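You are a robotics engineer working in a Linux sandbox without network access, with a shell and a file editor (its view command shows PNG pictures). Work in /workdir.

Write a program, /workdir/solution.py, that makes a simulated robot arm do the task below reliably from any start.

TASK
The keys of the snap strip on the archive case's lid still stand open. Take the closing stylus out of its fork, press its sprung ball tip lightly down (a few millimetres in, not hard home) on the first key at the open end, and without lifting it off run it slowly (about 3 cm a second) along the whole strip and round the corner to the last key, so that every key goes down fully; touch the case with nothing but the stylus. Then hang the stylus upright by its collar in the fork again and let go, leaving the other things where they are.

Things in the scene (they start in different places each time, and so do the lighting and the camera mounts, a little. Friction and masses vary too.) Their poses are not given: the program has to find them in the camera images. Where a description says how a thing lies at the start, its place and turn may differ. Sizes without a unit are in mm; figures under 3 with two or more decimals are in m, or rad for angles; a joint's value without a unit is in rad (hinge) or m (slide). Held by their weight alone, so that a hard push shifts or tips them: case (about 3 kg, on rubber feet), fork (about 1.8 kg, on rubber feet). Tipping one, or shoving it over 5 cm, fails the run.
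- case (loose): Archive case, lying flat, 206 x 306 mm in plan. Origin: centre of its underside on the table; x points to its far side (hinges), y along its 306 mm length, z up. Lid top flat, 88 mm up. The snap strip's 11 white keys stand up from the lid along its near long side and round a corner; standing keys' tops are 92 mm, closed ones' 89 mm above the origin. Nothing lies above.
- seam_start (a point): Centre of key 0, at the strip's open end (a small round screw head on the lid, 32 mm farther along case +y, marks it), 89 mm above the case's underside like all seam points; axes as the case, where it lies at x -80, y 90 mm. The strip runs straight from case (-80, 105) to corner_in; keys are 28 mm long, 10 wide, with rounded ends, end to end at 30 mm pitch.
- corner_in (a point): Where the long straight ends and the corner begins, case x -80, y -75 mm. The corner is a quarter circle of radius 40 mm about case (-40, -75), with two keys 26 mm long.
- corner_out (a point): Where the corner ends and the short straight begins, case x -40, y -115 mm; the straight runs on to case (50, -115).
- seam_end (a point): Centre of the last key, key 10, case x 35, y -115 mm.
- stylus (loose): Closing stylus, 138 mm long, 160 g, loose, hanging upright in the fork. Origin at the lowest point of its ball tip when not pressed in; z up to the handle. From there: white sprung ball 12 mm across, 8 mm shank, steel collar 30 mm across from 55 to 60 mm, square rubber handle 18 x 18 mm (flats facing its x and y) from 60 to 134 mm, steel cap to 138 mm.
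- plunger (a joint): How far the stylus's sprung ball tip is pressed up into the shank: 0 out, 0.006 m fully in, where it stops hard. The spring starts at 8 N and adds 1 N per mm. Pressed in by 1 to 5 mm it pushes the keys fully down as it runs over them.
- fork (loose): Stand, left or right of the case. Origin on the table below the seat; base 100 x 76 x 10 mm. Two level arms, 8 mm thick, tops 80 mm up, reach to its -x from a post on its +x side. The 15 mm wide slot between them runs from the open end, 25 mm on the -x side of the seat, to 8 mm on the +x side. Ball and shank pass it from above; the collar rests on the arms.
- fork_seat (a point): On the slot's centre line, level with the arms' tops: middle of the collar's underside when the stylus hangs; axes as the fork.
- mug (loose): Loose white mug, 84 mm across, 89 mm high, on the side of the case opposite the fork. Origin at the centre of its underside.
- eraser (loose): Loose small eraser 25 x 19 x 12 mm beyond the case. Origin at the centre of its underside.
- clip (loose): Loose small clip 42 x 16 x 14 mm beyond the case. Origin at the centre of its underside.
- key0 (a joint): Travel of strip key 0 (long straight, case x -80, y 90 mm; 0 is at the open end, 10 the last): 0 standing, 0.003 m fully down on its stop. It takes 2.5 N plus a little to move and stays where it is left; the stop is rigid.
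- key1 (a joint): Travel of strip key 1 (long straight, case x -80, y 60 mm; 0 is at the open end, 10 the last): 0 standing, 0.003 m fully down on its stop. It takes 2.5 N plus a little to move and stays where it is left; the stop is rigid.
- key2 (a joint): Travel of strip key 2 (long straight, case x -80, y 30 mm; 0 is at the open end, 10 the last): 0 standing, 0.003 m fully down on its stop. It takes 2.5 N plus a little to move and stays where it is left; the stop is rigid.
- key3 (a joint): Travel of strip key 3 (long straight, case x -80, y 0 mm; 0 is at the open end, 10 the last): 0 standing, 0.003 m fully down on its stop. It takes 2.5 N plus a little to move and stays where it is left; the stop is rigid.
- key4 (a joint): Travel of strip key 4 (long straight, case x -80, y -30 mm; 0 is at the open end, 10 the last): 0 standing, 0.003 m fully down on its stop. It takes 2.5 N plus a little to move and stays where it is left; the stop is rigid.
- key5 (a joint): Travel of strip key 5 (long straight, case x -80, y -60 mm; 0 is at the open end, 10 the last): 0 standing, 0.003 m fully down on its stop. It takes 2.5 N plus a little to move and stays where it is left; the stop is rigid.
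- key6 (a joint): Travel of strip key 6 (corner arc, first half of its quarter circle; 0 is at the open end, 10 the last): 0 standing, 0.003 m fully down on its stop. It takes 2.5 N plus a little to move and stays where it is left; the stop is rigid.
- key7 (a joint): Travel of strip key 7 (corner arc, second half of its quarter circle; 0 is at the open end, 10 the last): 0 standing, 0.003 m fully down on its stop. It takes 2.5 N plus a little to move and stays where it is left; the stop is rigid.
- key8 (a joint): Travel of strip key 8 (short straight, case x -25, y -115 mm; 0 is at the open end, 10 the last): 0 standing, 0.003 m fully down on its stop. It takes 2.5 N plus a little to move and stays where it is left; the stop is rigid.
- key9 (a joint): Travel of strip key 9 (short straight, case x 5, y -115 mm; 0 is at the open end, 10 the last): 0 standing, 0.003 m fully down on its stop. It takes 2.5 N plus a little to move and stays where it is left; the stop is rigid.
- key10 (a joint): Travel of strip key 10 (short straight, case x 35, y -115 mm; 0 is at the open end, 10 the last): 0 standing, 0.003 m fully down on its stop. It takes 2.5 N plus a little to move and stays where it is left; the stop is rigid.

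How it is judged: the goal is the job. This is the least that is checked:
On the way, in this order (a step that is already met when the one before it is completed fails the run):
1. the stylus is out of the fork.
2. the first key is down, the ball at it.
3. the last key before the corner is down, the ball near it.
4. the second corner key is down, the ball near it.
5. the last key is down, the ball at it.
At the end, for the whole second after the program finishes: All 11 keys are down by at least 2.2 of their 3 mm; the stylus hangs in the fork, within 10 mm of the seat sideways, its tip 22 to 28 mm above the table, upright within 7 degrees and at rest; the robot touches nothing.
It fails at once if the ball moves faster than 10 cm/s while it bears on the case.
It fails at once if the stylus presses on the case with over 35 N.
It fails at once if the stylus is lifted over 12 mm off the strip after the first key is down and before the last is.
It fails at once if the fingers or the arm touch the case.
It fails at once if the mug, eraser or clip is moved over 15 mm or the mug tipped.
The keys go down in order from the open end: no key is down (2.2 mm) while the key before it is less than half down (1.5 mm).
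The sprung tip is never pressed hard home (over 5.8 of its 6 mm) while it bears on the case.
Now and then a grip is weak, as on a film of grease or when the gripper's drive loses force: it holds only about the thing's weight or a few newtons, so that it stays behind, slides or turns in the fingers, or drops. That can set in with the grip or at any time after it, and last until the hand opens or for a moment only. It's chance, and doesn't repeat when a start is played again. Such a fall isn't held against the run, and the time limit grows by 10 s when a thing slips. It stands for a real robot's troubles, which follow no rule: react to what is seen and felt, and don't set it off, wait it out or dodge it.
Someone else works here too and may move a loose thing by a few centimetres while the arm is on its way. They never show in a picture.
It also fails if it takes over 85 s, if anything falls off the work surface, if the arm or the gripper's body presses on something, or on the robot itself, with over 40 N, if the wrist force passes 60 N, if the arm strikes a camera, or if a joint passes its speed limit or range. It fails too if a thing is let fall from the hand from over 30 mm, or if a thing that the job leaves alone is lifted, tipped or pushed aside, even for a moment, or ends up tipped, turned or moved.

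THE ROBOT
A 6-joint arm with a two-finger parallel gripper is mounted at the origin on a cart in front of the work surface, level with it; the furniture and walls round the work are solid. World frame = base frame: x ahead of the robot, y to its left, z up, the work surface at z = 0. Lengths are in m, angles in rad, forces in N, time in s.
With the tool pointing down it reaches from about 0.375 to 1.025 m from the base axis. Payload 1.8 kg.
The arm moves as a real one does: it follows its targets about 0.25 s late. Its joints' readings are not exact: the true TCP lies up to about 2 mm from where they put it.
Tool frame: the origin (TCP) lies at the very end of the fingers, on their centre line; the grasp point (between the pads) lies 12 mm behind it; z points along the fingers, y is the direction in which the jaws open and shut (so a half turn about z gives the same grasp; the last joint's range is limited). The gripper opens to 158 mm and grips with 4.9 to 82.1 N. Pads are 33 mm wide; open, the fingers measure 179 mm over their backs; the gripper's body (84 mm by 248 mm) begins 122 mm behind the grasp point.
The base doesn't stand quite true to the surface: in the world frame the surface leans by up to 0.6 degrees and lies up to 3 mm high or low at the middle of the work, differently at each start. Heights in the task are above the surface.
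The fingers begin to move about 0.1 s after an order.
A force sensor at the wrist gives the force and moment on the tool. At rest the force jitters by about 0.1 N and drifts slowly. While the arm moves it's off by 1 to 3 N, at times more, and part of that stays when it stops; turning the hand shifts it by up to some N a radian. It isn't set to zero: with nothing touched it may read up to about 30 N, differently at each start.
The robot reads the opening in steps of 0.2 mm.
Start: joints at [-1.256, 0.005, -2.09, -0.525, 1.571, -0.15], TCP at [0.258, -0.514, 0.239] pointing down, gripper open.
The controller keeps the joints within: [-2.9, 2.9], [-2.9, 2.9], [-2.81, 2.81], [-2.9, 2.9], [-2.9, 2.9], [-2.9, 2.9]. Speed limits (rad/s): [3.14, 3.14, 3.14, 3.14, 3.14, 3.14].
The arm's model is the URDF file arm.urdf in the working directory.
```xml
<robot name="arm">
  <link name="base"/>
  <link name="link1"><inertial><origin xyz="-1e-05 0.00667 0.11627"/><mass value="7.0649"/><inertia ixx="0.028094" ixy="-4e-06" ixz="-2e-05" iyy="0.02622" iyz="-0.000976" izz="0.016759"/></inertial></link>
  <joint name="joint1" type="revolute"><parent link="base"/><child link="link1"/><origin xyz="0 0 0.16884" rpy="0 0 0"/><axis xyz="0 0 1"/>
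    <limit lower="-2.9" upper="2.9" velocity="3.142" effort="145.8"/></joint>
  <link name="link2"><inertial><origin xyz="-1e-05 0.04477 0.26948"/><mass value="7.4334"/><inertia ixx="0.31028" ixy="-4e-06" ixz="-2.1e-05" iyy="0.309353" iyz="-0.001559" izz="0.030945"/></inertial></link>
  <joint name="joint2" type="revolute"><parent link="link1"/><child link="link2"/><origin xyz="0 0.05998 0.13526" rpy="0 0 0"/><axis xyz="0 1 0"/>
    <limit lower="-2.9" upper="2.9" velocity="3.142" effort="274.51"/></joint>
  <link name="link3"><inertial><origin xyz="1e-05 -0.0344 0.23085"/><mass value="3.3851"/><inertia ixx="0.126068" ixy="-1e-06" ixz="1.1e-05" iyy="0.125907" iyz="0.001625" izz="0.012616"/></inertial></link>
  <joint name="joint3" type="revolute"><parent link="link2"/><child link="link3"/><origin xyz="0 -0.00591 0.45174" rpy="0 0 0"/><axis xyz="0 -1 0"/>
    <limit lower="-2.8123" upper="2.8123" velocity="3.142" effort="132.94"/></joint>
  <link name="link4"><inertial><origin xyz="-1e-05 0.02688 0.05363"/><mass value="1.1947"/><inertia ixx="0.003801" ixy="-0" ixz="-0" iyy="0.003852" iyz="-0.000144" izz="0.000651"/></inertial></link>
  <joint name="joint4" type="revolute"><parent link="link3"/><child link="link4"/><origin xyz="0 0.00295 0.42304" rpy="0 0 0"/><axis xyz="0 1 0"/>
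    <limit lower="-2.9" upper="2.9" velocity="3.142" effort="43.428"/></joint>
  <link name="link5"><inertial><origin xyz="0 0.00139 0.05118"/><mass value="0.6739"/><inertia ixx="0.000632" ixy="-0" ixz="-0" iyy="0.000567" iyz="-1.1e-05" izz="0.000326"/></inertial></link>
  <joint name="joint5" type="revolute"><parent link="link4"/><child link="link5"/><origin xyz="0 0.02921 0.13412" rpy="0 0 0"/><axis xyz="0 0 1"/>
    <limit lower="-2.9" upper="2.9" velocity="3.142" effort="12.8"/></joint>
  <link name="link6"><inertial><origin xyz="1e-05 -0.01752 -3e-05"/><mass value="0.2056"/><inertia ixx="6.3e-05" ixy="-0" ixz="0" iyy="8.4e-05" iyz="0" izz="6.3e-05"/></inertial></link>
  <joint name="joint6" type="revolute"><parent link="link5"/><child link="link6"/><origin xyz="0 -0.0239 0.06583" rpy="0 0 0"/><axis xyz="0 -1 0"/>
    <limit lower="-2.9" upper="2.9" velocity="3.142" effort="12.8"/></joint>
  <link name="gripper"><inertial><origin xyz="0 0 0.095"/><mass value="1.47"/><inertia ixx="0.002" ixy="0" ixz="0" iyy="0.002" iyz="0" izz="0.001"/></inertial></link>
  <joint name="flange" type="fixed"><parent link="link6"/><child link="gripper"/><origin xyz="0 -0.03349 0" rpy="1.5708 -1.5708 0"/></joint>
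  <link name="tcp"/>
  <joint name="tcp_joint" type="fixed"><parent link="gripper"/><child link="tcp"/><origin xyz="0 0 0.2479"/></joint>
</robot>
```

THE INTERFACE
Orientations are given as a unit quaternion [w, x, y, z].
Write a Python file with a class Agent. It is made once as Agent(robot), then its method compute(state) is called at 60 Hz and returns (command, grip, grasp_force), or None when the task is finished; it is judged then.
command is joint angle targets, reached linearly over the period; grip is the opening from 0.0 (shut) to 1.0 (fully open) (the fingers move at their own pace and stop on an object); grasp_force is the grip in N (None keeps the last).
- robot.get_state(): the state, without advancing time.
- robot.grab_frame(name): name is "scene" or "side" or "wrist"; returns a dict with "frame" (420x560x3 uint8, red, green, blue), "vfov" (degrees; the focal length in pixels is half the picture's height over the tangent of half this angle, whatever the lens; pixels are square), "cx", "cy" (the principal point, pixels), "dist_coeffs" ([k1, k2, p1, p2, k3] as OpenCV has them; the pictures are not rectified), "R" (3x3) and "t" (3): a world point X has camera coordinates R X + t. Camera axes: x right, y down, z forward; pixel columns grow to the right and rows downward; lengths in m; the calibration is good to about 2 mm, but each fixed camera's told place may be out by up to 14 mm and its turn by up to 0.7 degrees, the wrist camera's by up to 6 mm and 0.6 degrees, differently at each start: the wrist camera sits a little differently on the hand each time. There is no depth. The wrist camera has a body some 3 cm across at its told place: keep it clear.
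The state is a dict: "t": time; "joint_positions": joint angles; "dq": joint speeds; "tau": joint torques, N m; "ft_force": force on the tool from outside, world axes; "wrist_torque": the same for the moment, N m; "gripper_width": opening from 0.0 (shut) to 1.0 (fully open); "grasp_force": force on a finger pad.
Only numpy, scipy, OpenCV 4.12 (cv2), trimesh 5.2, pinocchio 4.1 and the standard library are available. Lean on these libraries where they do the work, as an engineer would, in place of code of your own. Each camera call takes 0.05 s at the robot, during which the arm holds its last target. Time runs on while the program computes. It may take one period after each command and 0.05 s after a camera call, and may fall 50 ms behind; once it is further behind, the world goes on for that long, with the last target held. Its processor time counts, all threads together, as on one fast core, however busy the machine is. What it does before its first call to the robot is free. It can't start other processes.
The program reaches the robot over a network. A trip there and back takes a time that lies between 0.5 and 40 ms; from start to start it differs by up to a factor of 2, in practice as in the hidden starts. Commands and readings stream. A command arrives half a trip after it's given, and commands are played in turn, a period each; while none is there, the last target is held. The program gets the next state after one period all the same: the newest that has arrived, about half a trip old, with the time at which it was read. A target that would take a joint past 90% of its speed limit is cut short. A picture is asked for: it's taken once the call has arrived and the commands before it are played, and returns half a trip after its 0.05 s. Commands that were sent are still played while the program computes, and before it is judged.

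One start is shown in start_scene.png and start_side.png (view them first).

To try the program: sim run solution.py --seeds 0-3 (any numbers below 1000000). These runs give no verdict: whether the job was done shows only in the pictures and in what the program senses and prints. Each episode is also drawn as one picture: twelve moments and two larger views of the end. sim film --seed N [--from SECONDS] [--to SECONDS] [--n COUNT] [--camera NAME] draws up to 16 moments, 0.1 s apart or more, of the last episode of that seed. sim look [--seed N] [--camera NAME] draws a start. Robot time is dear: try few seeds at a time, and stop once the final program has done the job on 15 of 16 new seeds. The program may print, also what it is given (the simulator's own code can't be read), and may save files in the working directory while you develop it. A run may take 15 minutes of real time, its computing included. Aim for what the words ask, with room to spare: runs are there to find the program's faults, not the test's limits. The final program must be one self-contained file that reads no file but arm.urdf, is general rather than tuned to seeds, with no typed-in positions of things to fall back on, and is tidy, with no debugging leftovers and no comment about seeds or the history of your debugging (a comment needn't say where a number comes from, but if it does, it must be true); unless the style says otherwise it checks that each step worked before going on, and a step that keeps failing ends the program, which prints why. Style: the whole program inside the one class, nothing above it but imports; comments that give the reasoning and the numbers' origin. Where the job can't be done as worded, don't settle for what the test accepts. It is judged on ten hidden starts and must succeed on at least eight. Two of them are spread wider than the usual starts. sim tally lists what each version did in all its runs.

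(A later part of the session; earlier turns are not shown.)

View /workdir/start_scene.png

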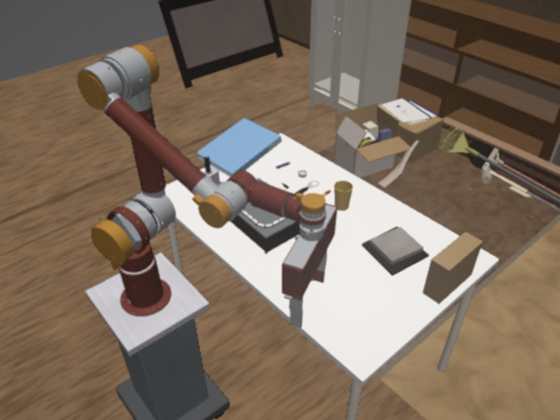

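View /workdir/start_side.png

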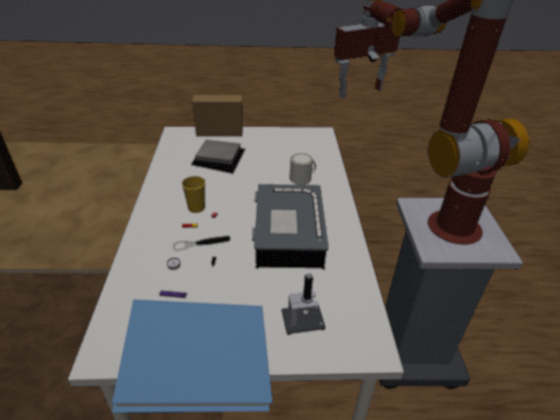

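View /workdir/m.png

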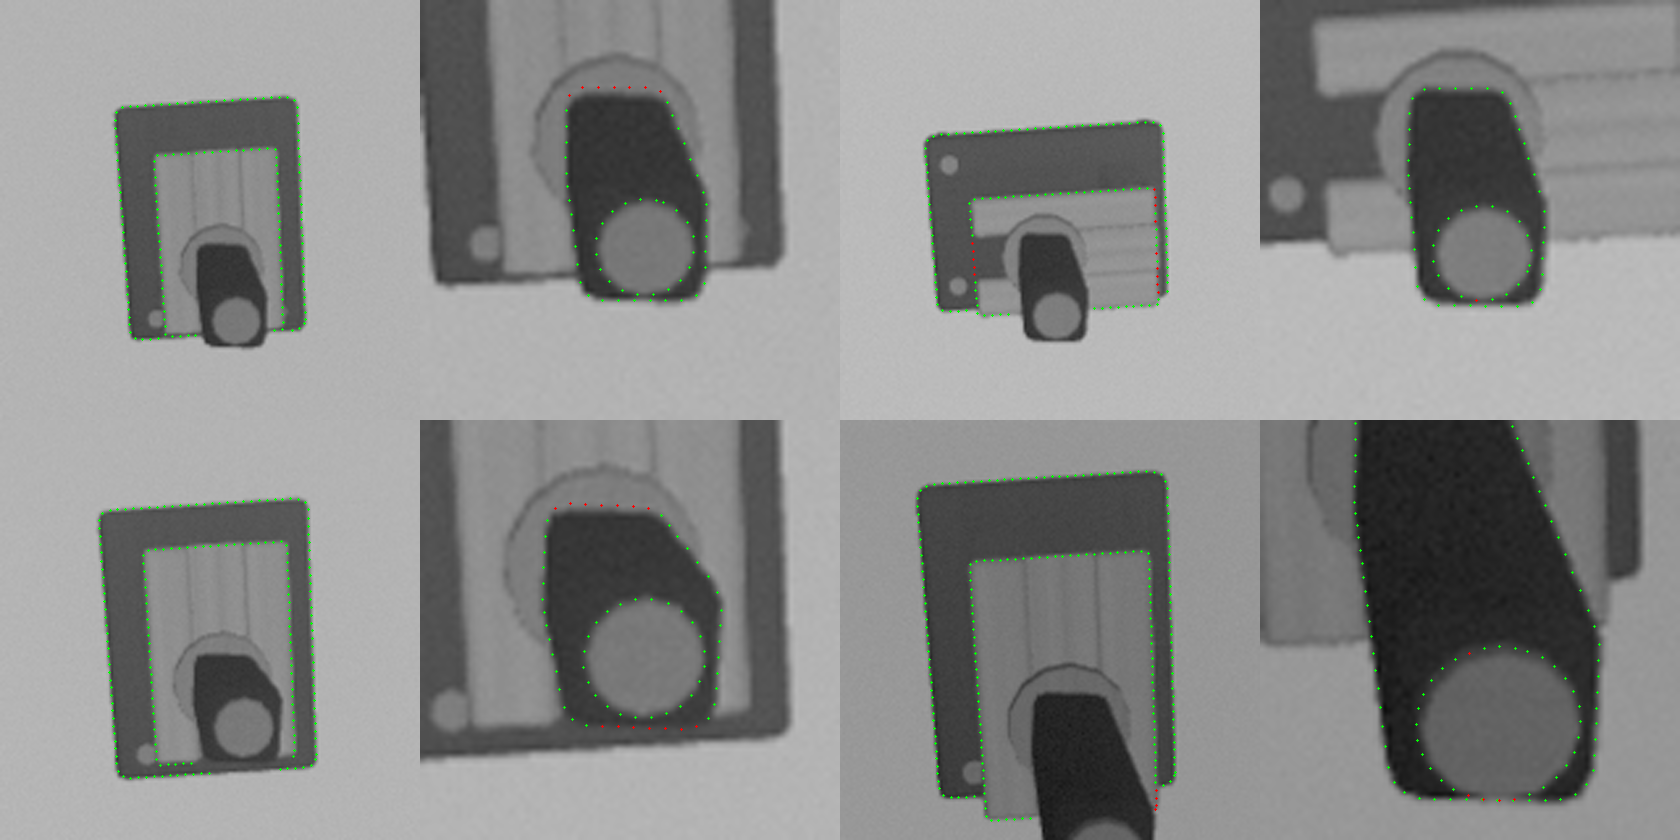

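```bash
cd /workdir; cat solution.py tail.py > dev.py; sim run dev.py --seeds 1
```

```text
seed 1: ran (50.93 s, 1.71 s of it while the program computed)
  peaks (forces smoothed over 0.04 s; joint_speed as a share of its limit): {'wrist_N': 12.71, 'joint_speed': 0.83}
  printed:
    d/r000.pkl
    [11, 11, 11, 11]
    cal 0.18963878711765492 [ 0.0046  0.0011 -0.0001  0.0077 -0.0003  0.0076 -0.0001  0.0051  0.
      0.0006  0.004   0.0066 -0.0055] [ 0.58544889 -0.09464203  0.00062552] 0.04279892049323212
    fork 0.41710028 [array([0.34375   , 0.05660377]), array([0.33846154, 0.05769231])] [5.13695104e-01 5.67939590e-02 4.61329014e-04] 0.035375323464461275
    fork 0.41342258 [array([0.54878049, 0.03389831]), array([0.56410256, 0.05660377])] [ 0.51358762 -0.21714624 -0.04362028] 1.6158907905618223
    fork 0.38403505 [array([0.73076923, 0.05714286]), array([0.7037037, 0.       ])] [ 0.27002269 -0.10741748  0.00073615] -1.5563734497827868
    fork 0.7659863 [array([1.        , 0.90384615]), array([1.        , 0.55932203])] [ 0.42953955  0.18325685 -0.00178578] 0.05285269684947674
    fork 0.78115 [array([1., 1.]), array([1.        , 0.58024691])] [ 0.42946394  0.1828497  -0.00131117] 0.05557301463504014
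    stylus [array([0.825, 1.   ]), array([0.825, 1.   ]), array([0.45, 1.  ])] [-0.00020503 -0.00036851  0.        ] -0.09793530081606935
    fork 0.7063224 [array([1.        , 0.98913043]), array([1.        , 0.62365591])] [ 0.42900854  0.18268905 -0.0007311 ] 0.05368407549215159
    stylus [array([0.86956522, 0.90322581]), array([0.86956522, 0.90322581]), array([0.71014493, 0.90322581])] [ 5.34708951e-05 -3.38063768e-04  0.00000000e+00] -0.07993317028029605
    True
    True
    case [1 2 3 4 5 6] [-9.25447037e-04 -7.63971622e-05  0.00000000e+00]
    knee -0.006072507573402344
    fork 0.7828083 [array([1.        , 0.88888889]), array([1.        , 0.77777778])] [ 0.42938516  0.18278196 -0.00148412] 0.054258734170536976
    fork 0.76040924 [array([1.        , 0.82051282]), array([1.        , 0.60204082])] [ 0.42917478  0.18257948 -0.00095918] 0.055236334309823484
    True
    True
    fork 0.70126796 [array([1., 1.]), array([1.        , 0.59036145])] [ 0.42935167  0.18279115 -0.00069975] 0.05369944882631429
    stylus [array([0.84444444, 1.        ]), array([0.84444444, 1.        ]), array([0.86666667, 0.95454545])] [0.00045159 0.00014873 0.        ] 0.017960964151839665
seed 1 drawn, picture: /workdir/pics/film_3_1.png
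1 run
```

```bash
cd /workdir; cat > pl.py <<'E'
from lib import *
import sys
D=load(int(sys.argv[1]));t0,t1=float(sys.argv[2]),float(sys.argv[3]);L=[l for l in D['log'] if t0<l['t']<t1]
t=np.array([l['t'] for l in L]);g=lambda k:np.array([l[k] for l in L])
F=g('ft_force');F=F-F[:10].mean(0);H=g('hand');M=g('wrist_torque');M=M-M[:10].mean(0)
Ft=np.einsum('nij,ni->nj',H[:,:3,:3],F)
plot(t,[('Fz',F[:,2]),('Fxy tool',Ft[:,:2]),('M',M),('z cmd/act',np.c_[g('target')[:,2,3],H[:,2,3]]*1e3),('width',np.minimum(g('gripper_width')*158,25)),('gf',g('grasp_force'))])
V=[v for v in D['views'] if t0<v['t']<t1];ims=[]
for n,tt,f in D['raw']:
    if t0<tt<t1:
        im=f['frame'][...,::-1].copy();cv2.putText(im,'%.1f'%tt,(5,410),0,.7,(0,255,0));ims.append(im)
if ims: grid(ims[:16],4)
E
python3 pl.py 0 20 46
```

View /workdir/m.png

View /workdir/p.png

View /workdir/pics/film_3_1.png

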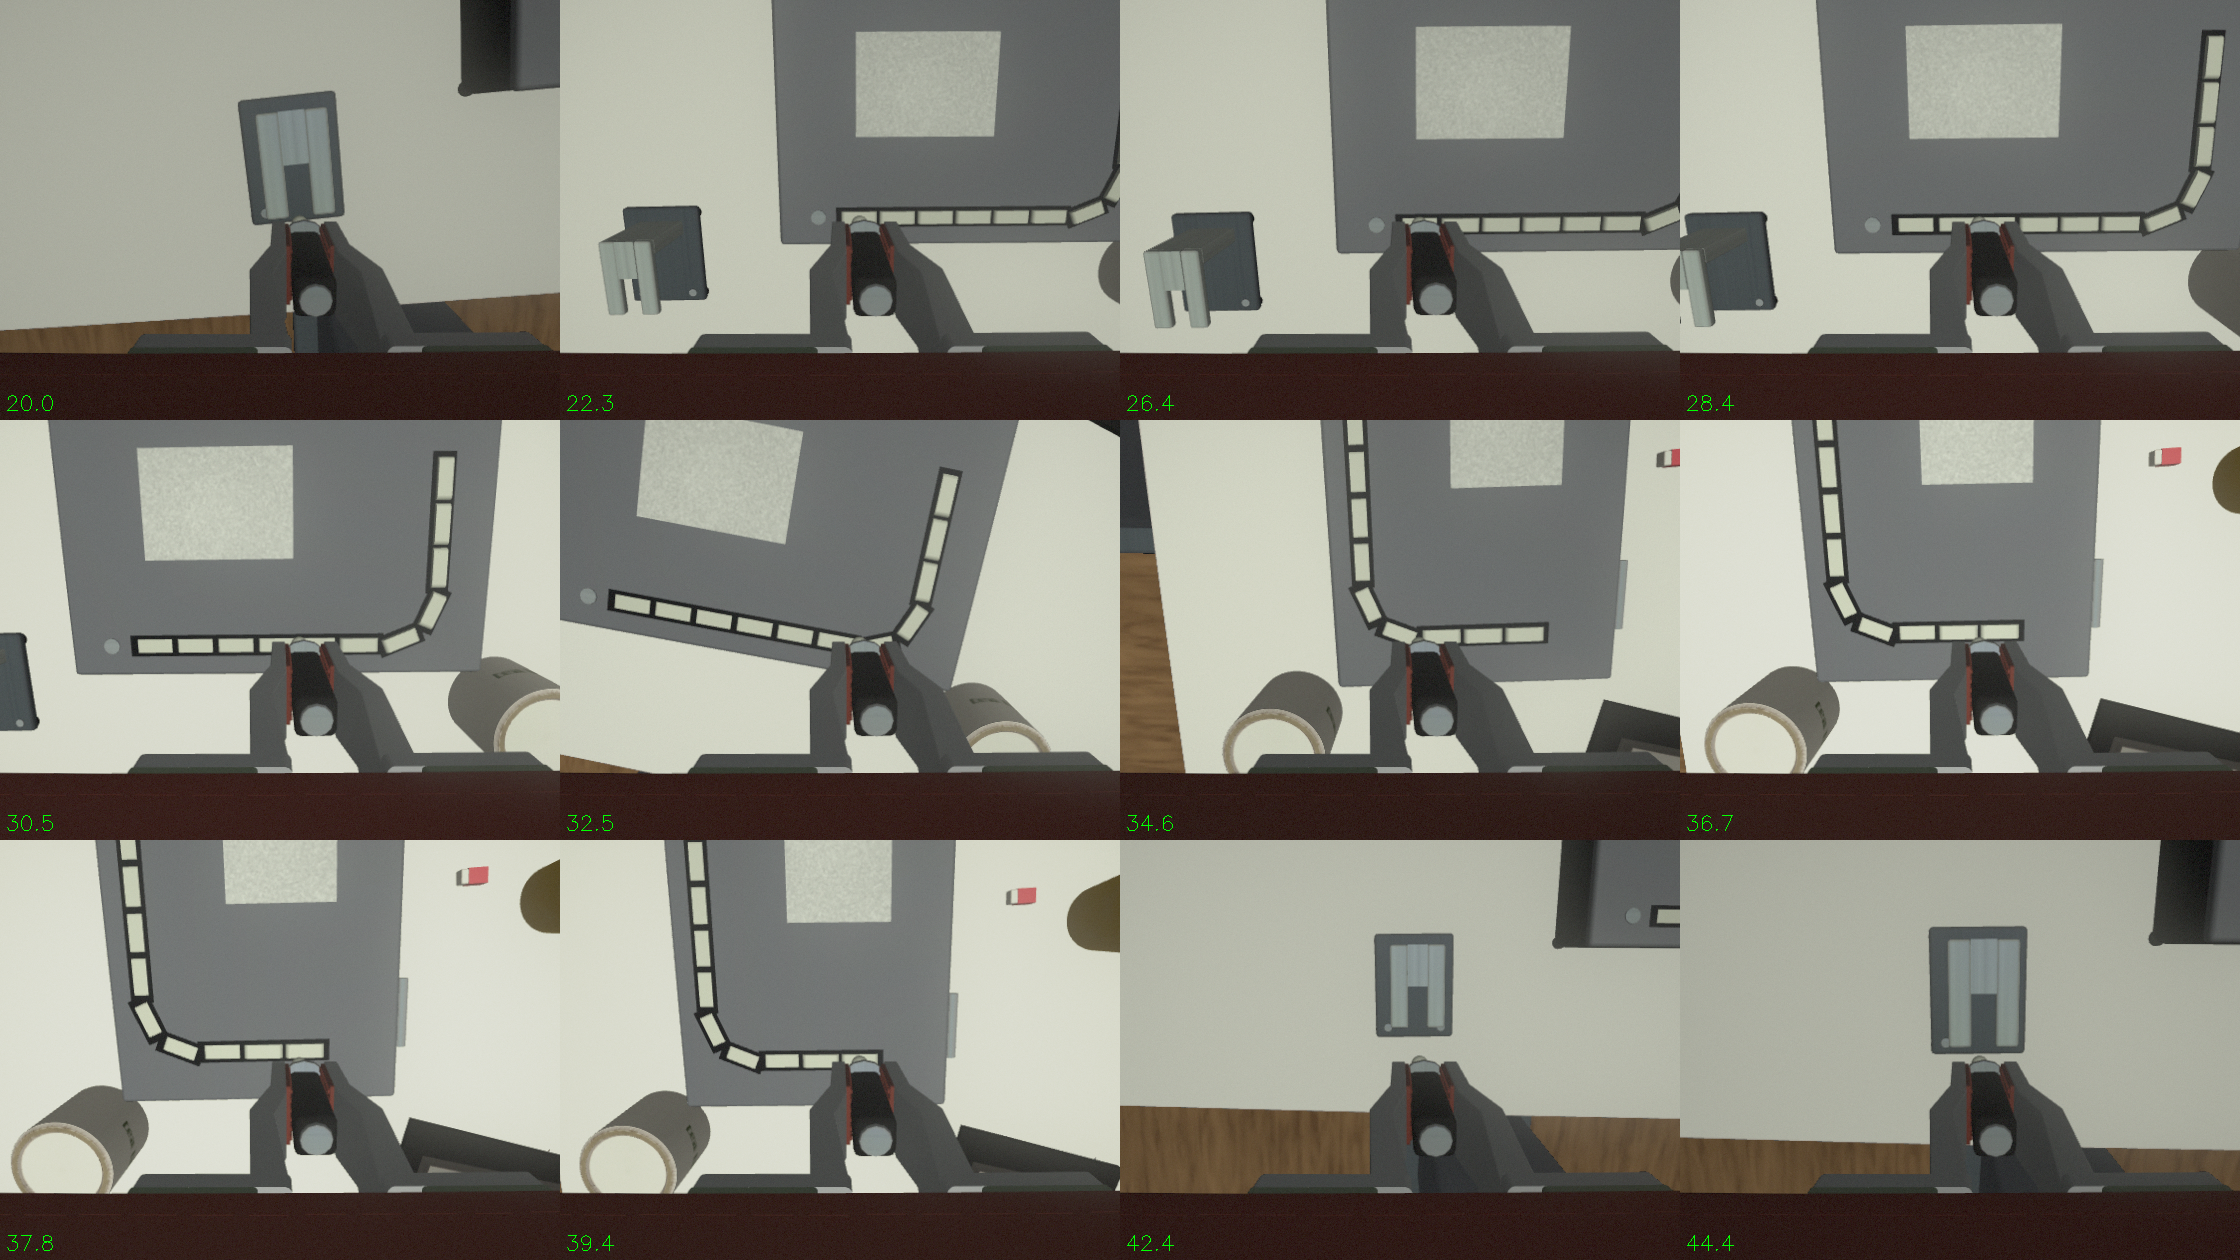

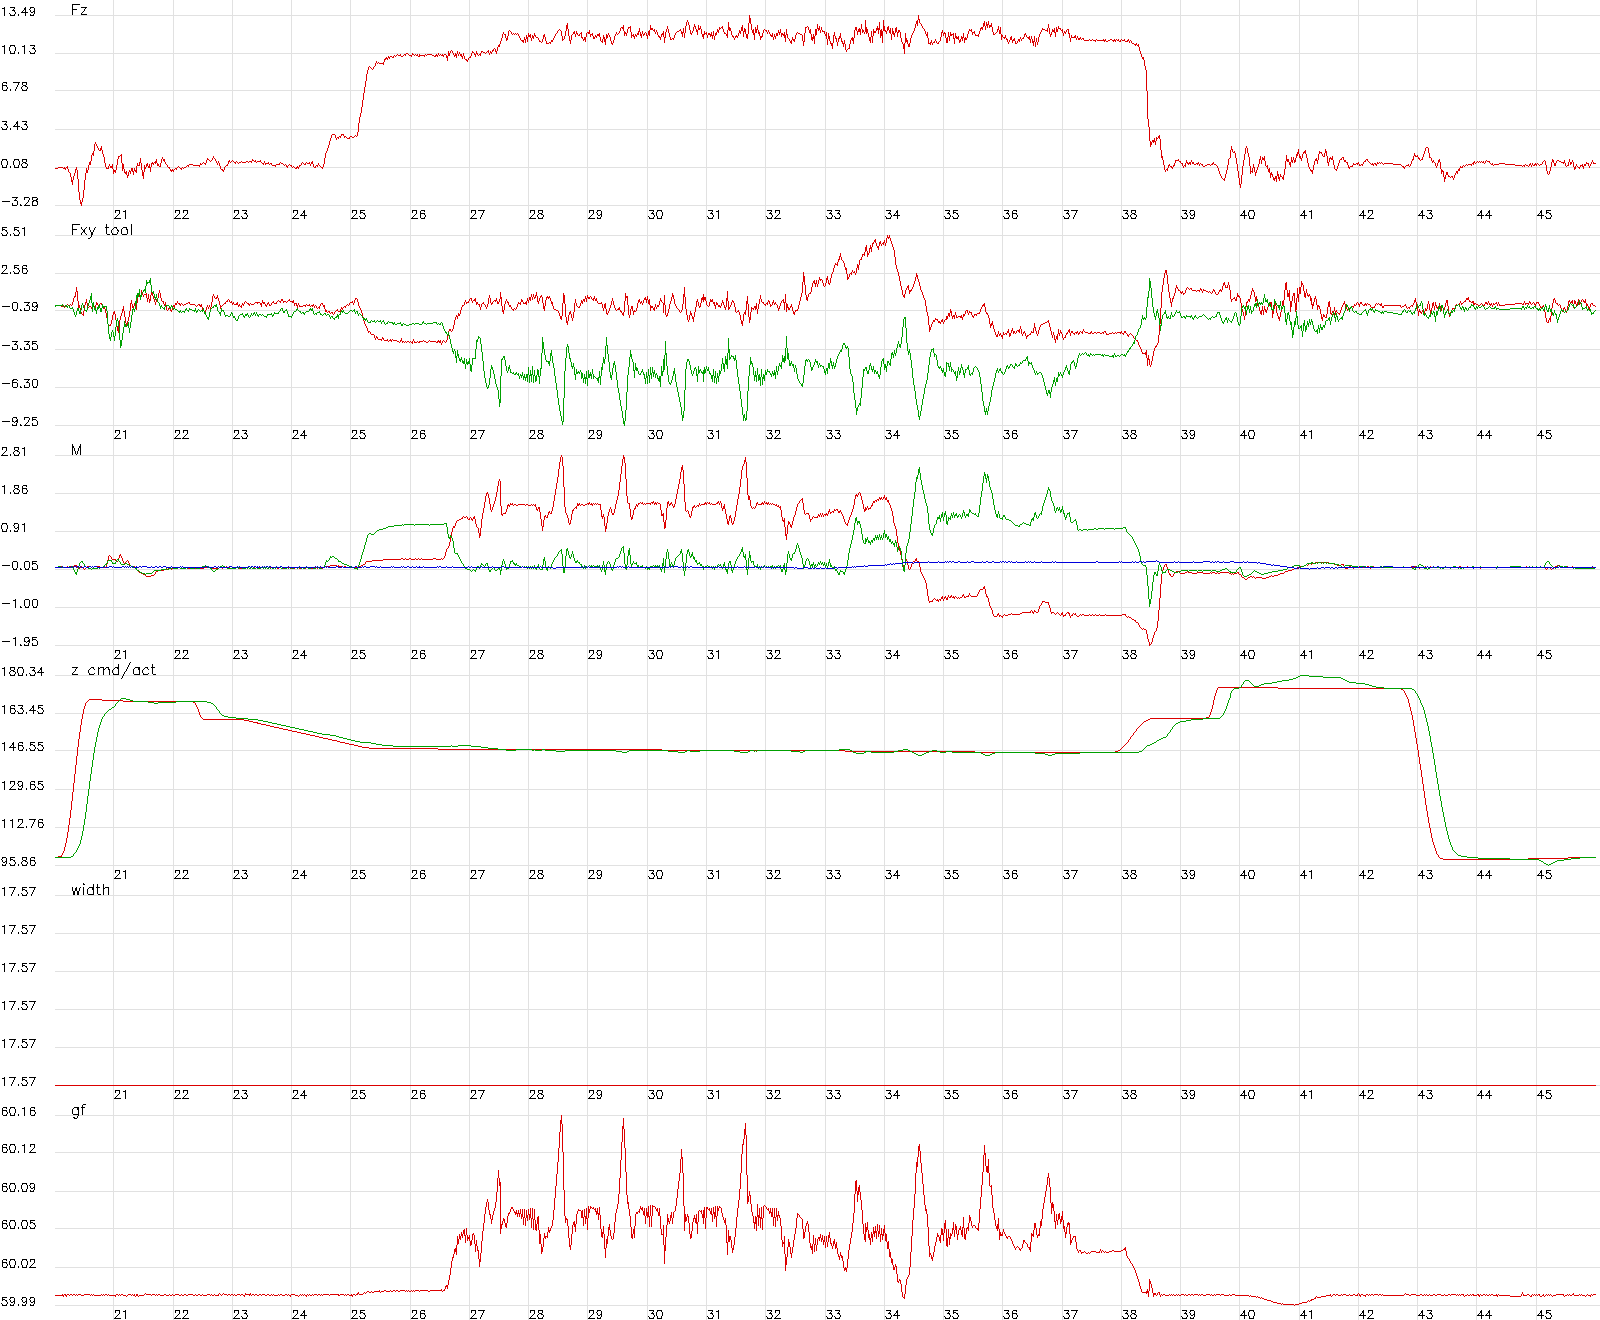

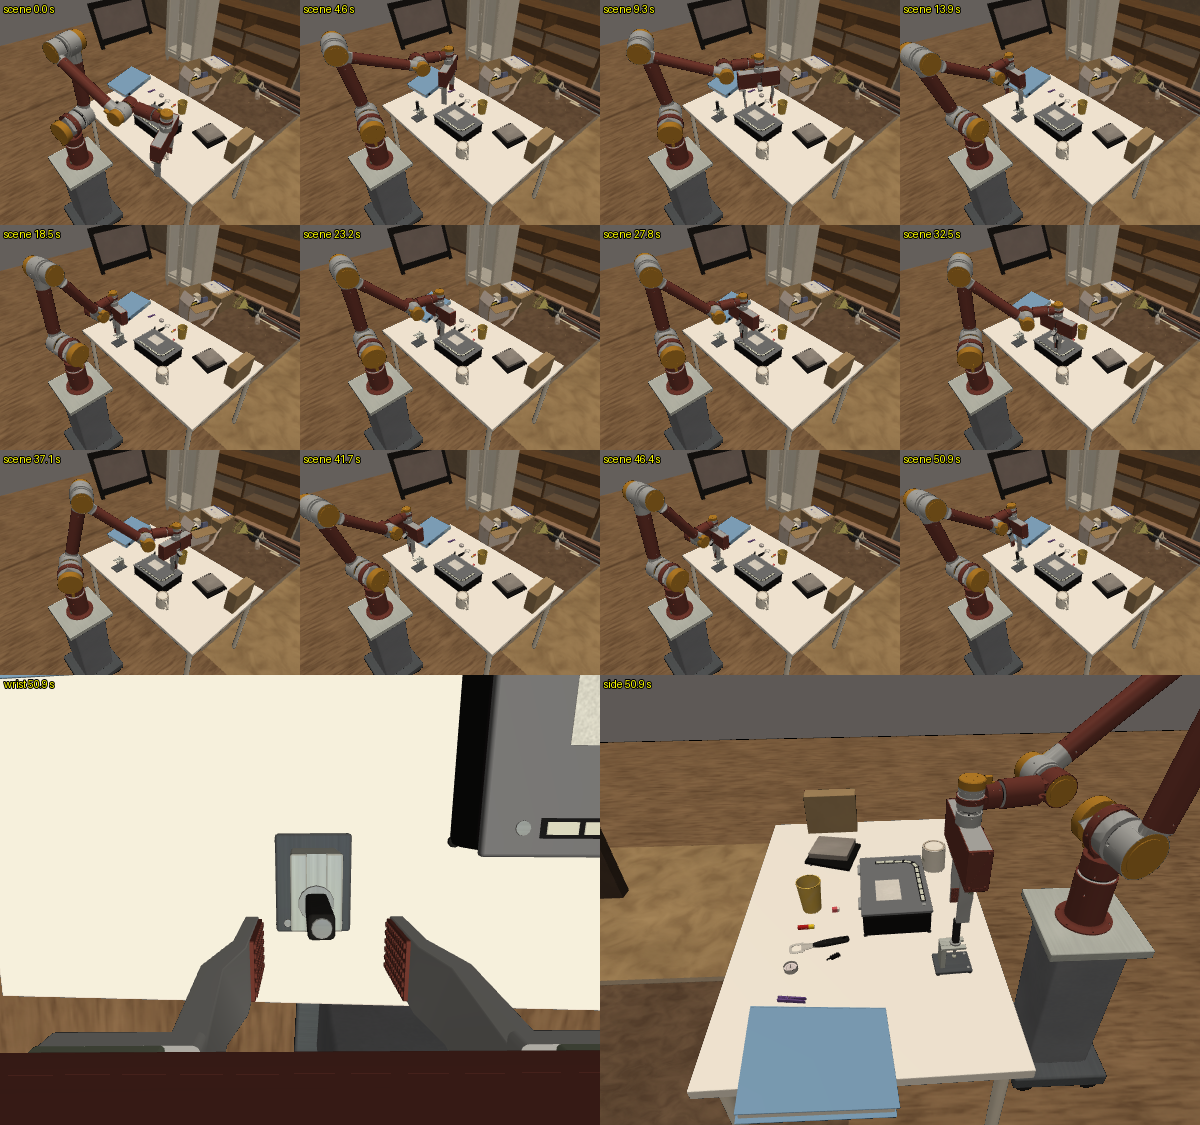

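```bash
cd /workdir; cat > pl2.py <<'E'
from lib import *
import sys
D=load(int(sys.argv[1]));t0,t1=float(sys.argv[2]),float(sys.argv[3]);L=[l for l in D['log'] if t0<l['t']<t1]
t=np.array([l['t'] for l in L]);g=lambda k:np.array([l[k] for l in L])
V=[v for v in D['views'] if t0<v['t']<t1];a,_=at(V[0])
S=np.arange(-.02,.33,.0002);P=np.array([a.strip(s) for s in S])
def loc(T):
    p=(np.linalg.inv(a.case)@T@a.held)[:3,3];i=np.linalg.norm(P[:,:2,3]-p[:2],axis=1).argmin();e=(np.linalg.inv(P[i])@np.r_[p,1]);return S[i]*1e3,e[0]*1e3,e[2]*1e3
A=np.array([loc(T) for T in g('hand')]);C=np.array([loc(T) for T in g('target')])
qc=[]
for T in g('target'): a.q=a.ik(T);qc.append(a.q)
qc=np.array(qc);q=g('joint_positions');e=q-np.array([np.interp(t-.25,t,qc[:,i]) for i in range(6)]).T
F=g('ft_force');F=F-F[:10].mean(0);Ft=np.einsum('nij,ni->nj',g('hand')[:,:3,:3],F)
sp=np.convolve(np.gradient(A[:,0],t),np.ones(3)/3,'same')
plot(t,[('Fz',F[:,2]),('lat',np.c_[A[:,1],C[:,1]]),('h',np.minimum(np.c_[A[:,2],C[:,2]],0)),('speed',sp),('Ft',Ft[:,:2]),('e123',e[:,:3]*1e3),('e456',e[:,3:]*1e3)],H=200)
for v in V:
    b,w=at(v);s=b.find_keys(w)
    if s:
        c=b.fit_case(s)
        print(round(v['t'],1),s.index,None if c is None else (np.linalg.inv(a.case)@c)[:3,3]*1e3,b.key_errors(s,a.case).reshape(-1,2).T.round(1))
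E
python3 pl2.py 0 23 40
```

View /workdir/p.png

```text
28.4 [ 0  1  3  4  5  6  7  8  9 10] [ 0.6377 -0.2564  0.    ] [[-0.9  4.3 -0.2  0.1 -0.1 -0.3 -0.9 -0.9 -0.9 -1. ]
 [ 0.8  2.1 -0.  -0.3  0.3  0.   0.4  0.7  0.8  0.7]]
30.5 [ 0  1  2  3  5  6  7  8  9 10] [ 0.6872 -0.4531  0.    ] [[-2.  -1.7 -0.9  4.2 -0.4 -0.7 -0.9 -0.9 -1.  -0.9]
 [ 0.7  1.   0.7  2.4 -0.1  0.2  0.7  1.   0.9  1. ]]
32.5 [ 0  1  2  3  4  5  7  8  9 10] [ 0.6905 -0.6771  0.    ] [[-3.1 -2.4 -2.1 -1.8 -1.4  2.6 -1.4 -1.1 -1.1 -1.1]
 [ 0.1  0.3  0.5  0.7  0.9  3.1  0.7  0.8  0.9  1.1]]
34.6 [ 3  4  5  6  7  8  9 10] [ 0.9541 -1.0425  0.    ] [[-1.4 -1.5 -1.6 -1.6 -1.  -2.  -1.6 -1.1]
 [-2.4 -2.1 -1.4 -1.1 -0.8 -0.5 -1.8 -1.7]]
36.7 [ 3  4  5  6  7  8  9 10] [ 1.1966 -1.0635  0.    ] [[-2.  -2.2 -2.2 -2.2 -2.1 -1.9 -1.3 -1.2]
 [-2.4 -2.1 -1.9 -1.3 -1.  -0.6 -1.4 -1.4]]
37.8 [ 3  4  5  6  7  8  9 10] [ 1.2489 -1.0395  0.    ] [[-2.1 -2.2 -2.2 -2.2 -2.3 -2.  -1.1 -1.5]
 [-2.5 -2.1 -1.6 -1.2 -1.  -0.7 -1.3 -1.4]]
39.4 [3 4 5 6 7 8 9] [ 1.2375 -0.8952  0.    ] [[-2.  -2.  -2.1 -2.  -2.  -1.9  0.1]
 [-2.  -1.8 -1.2 -0.8 -0.7 -0.7 -0.8]]
```

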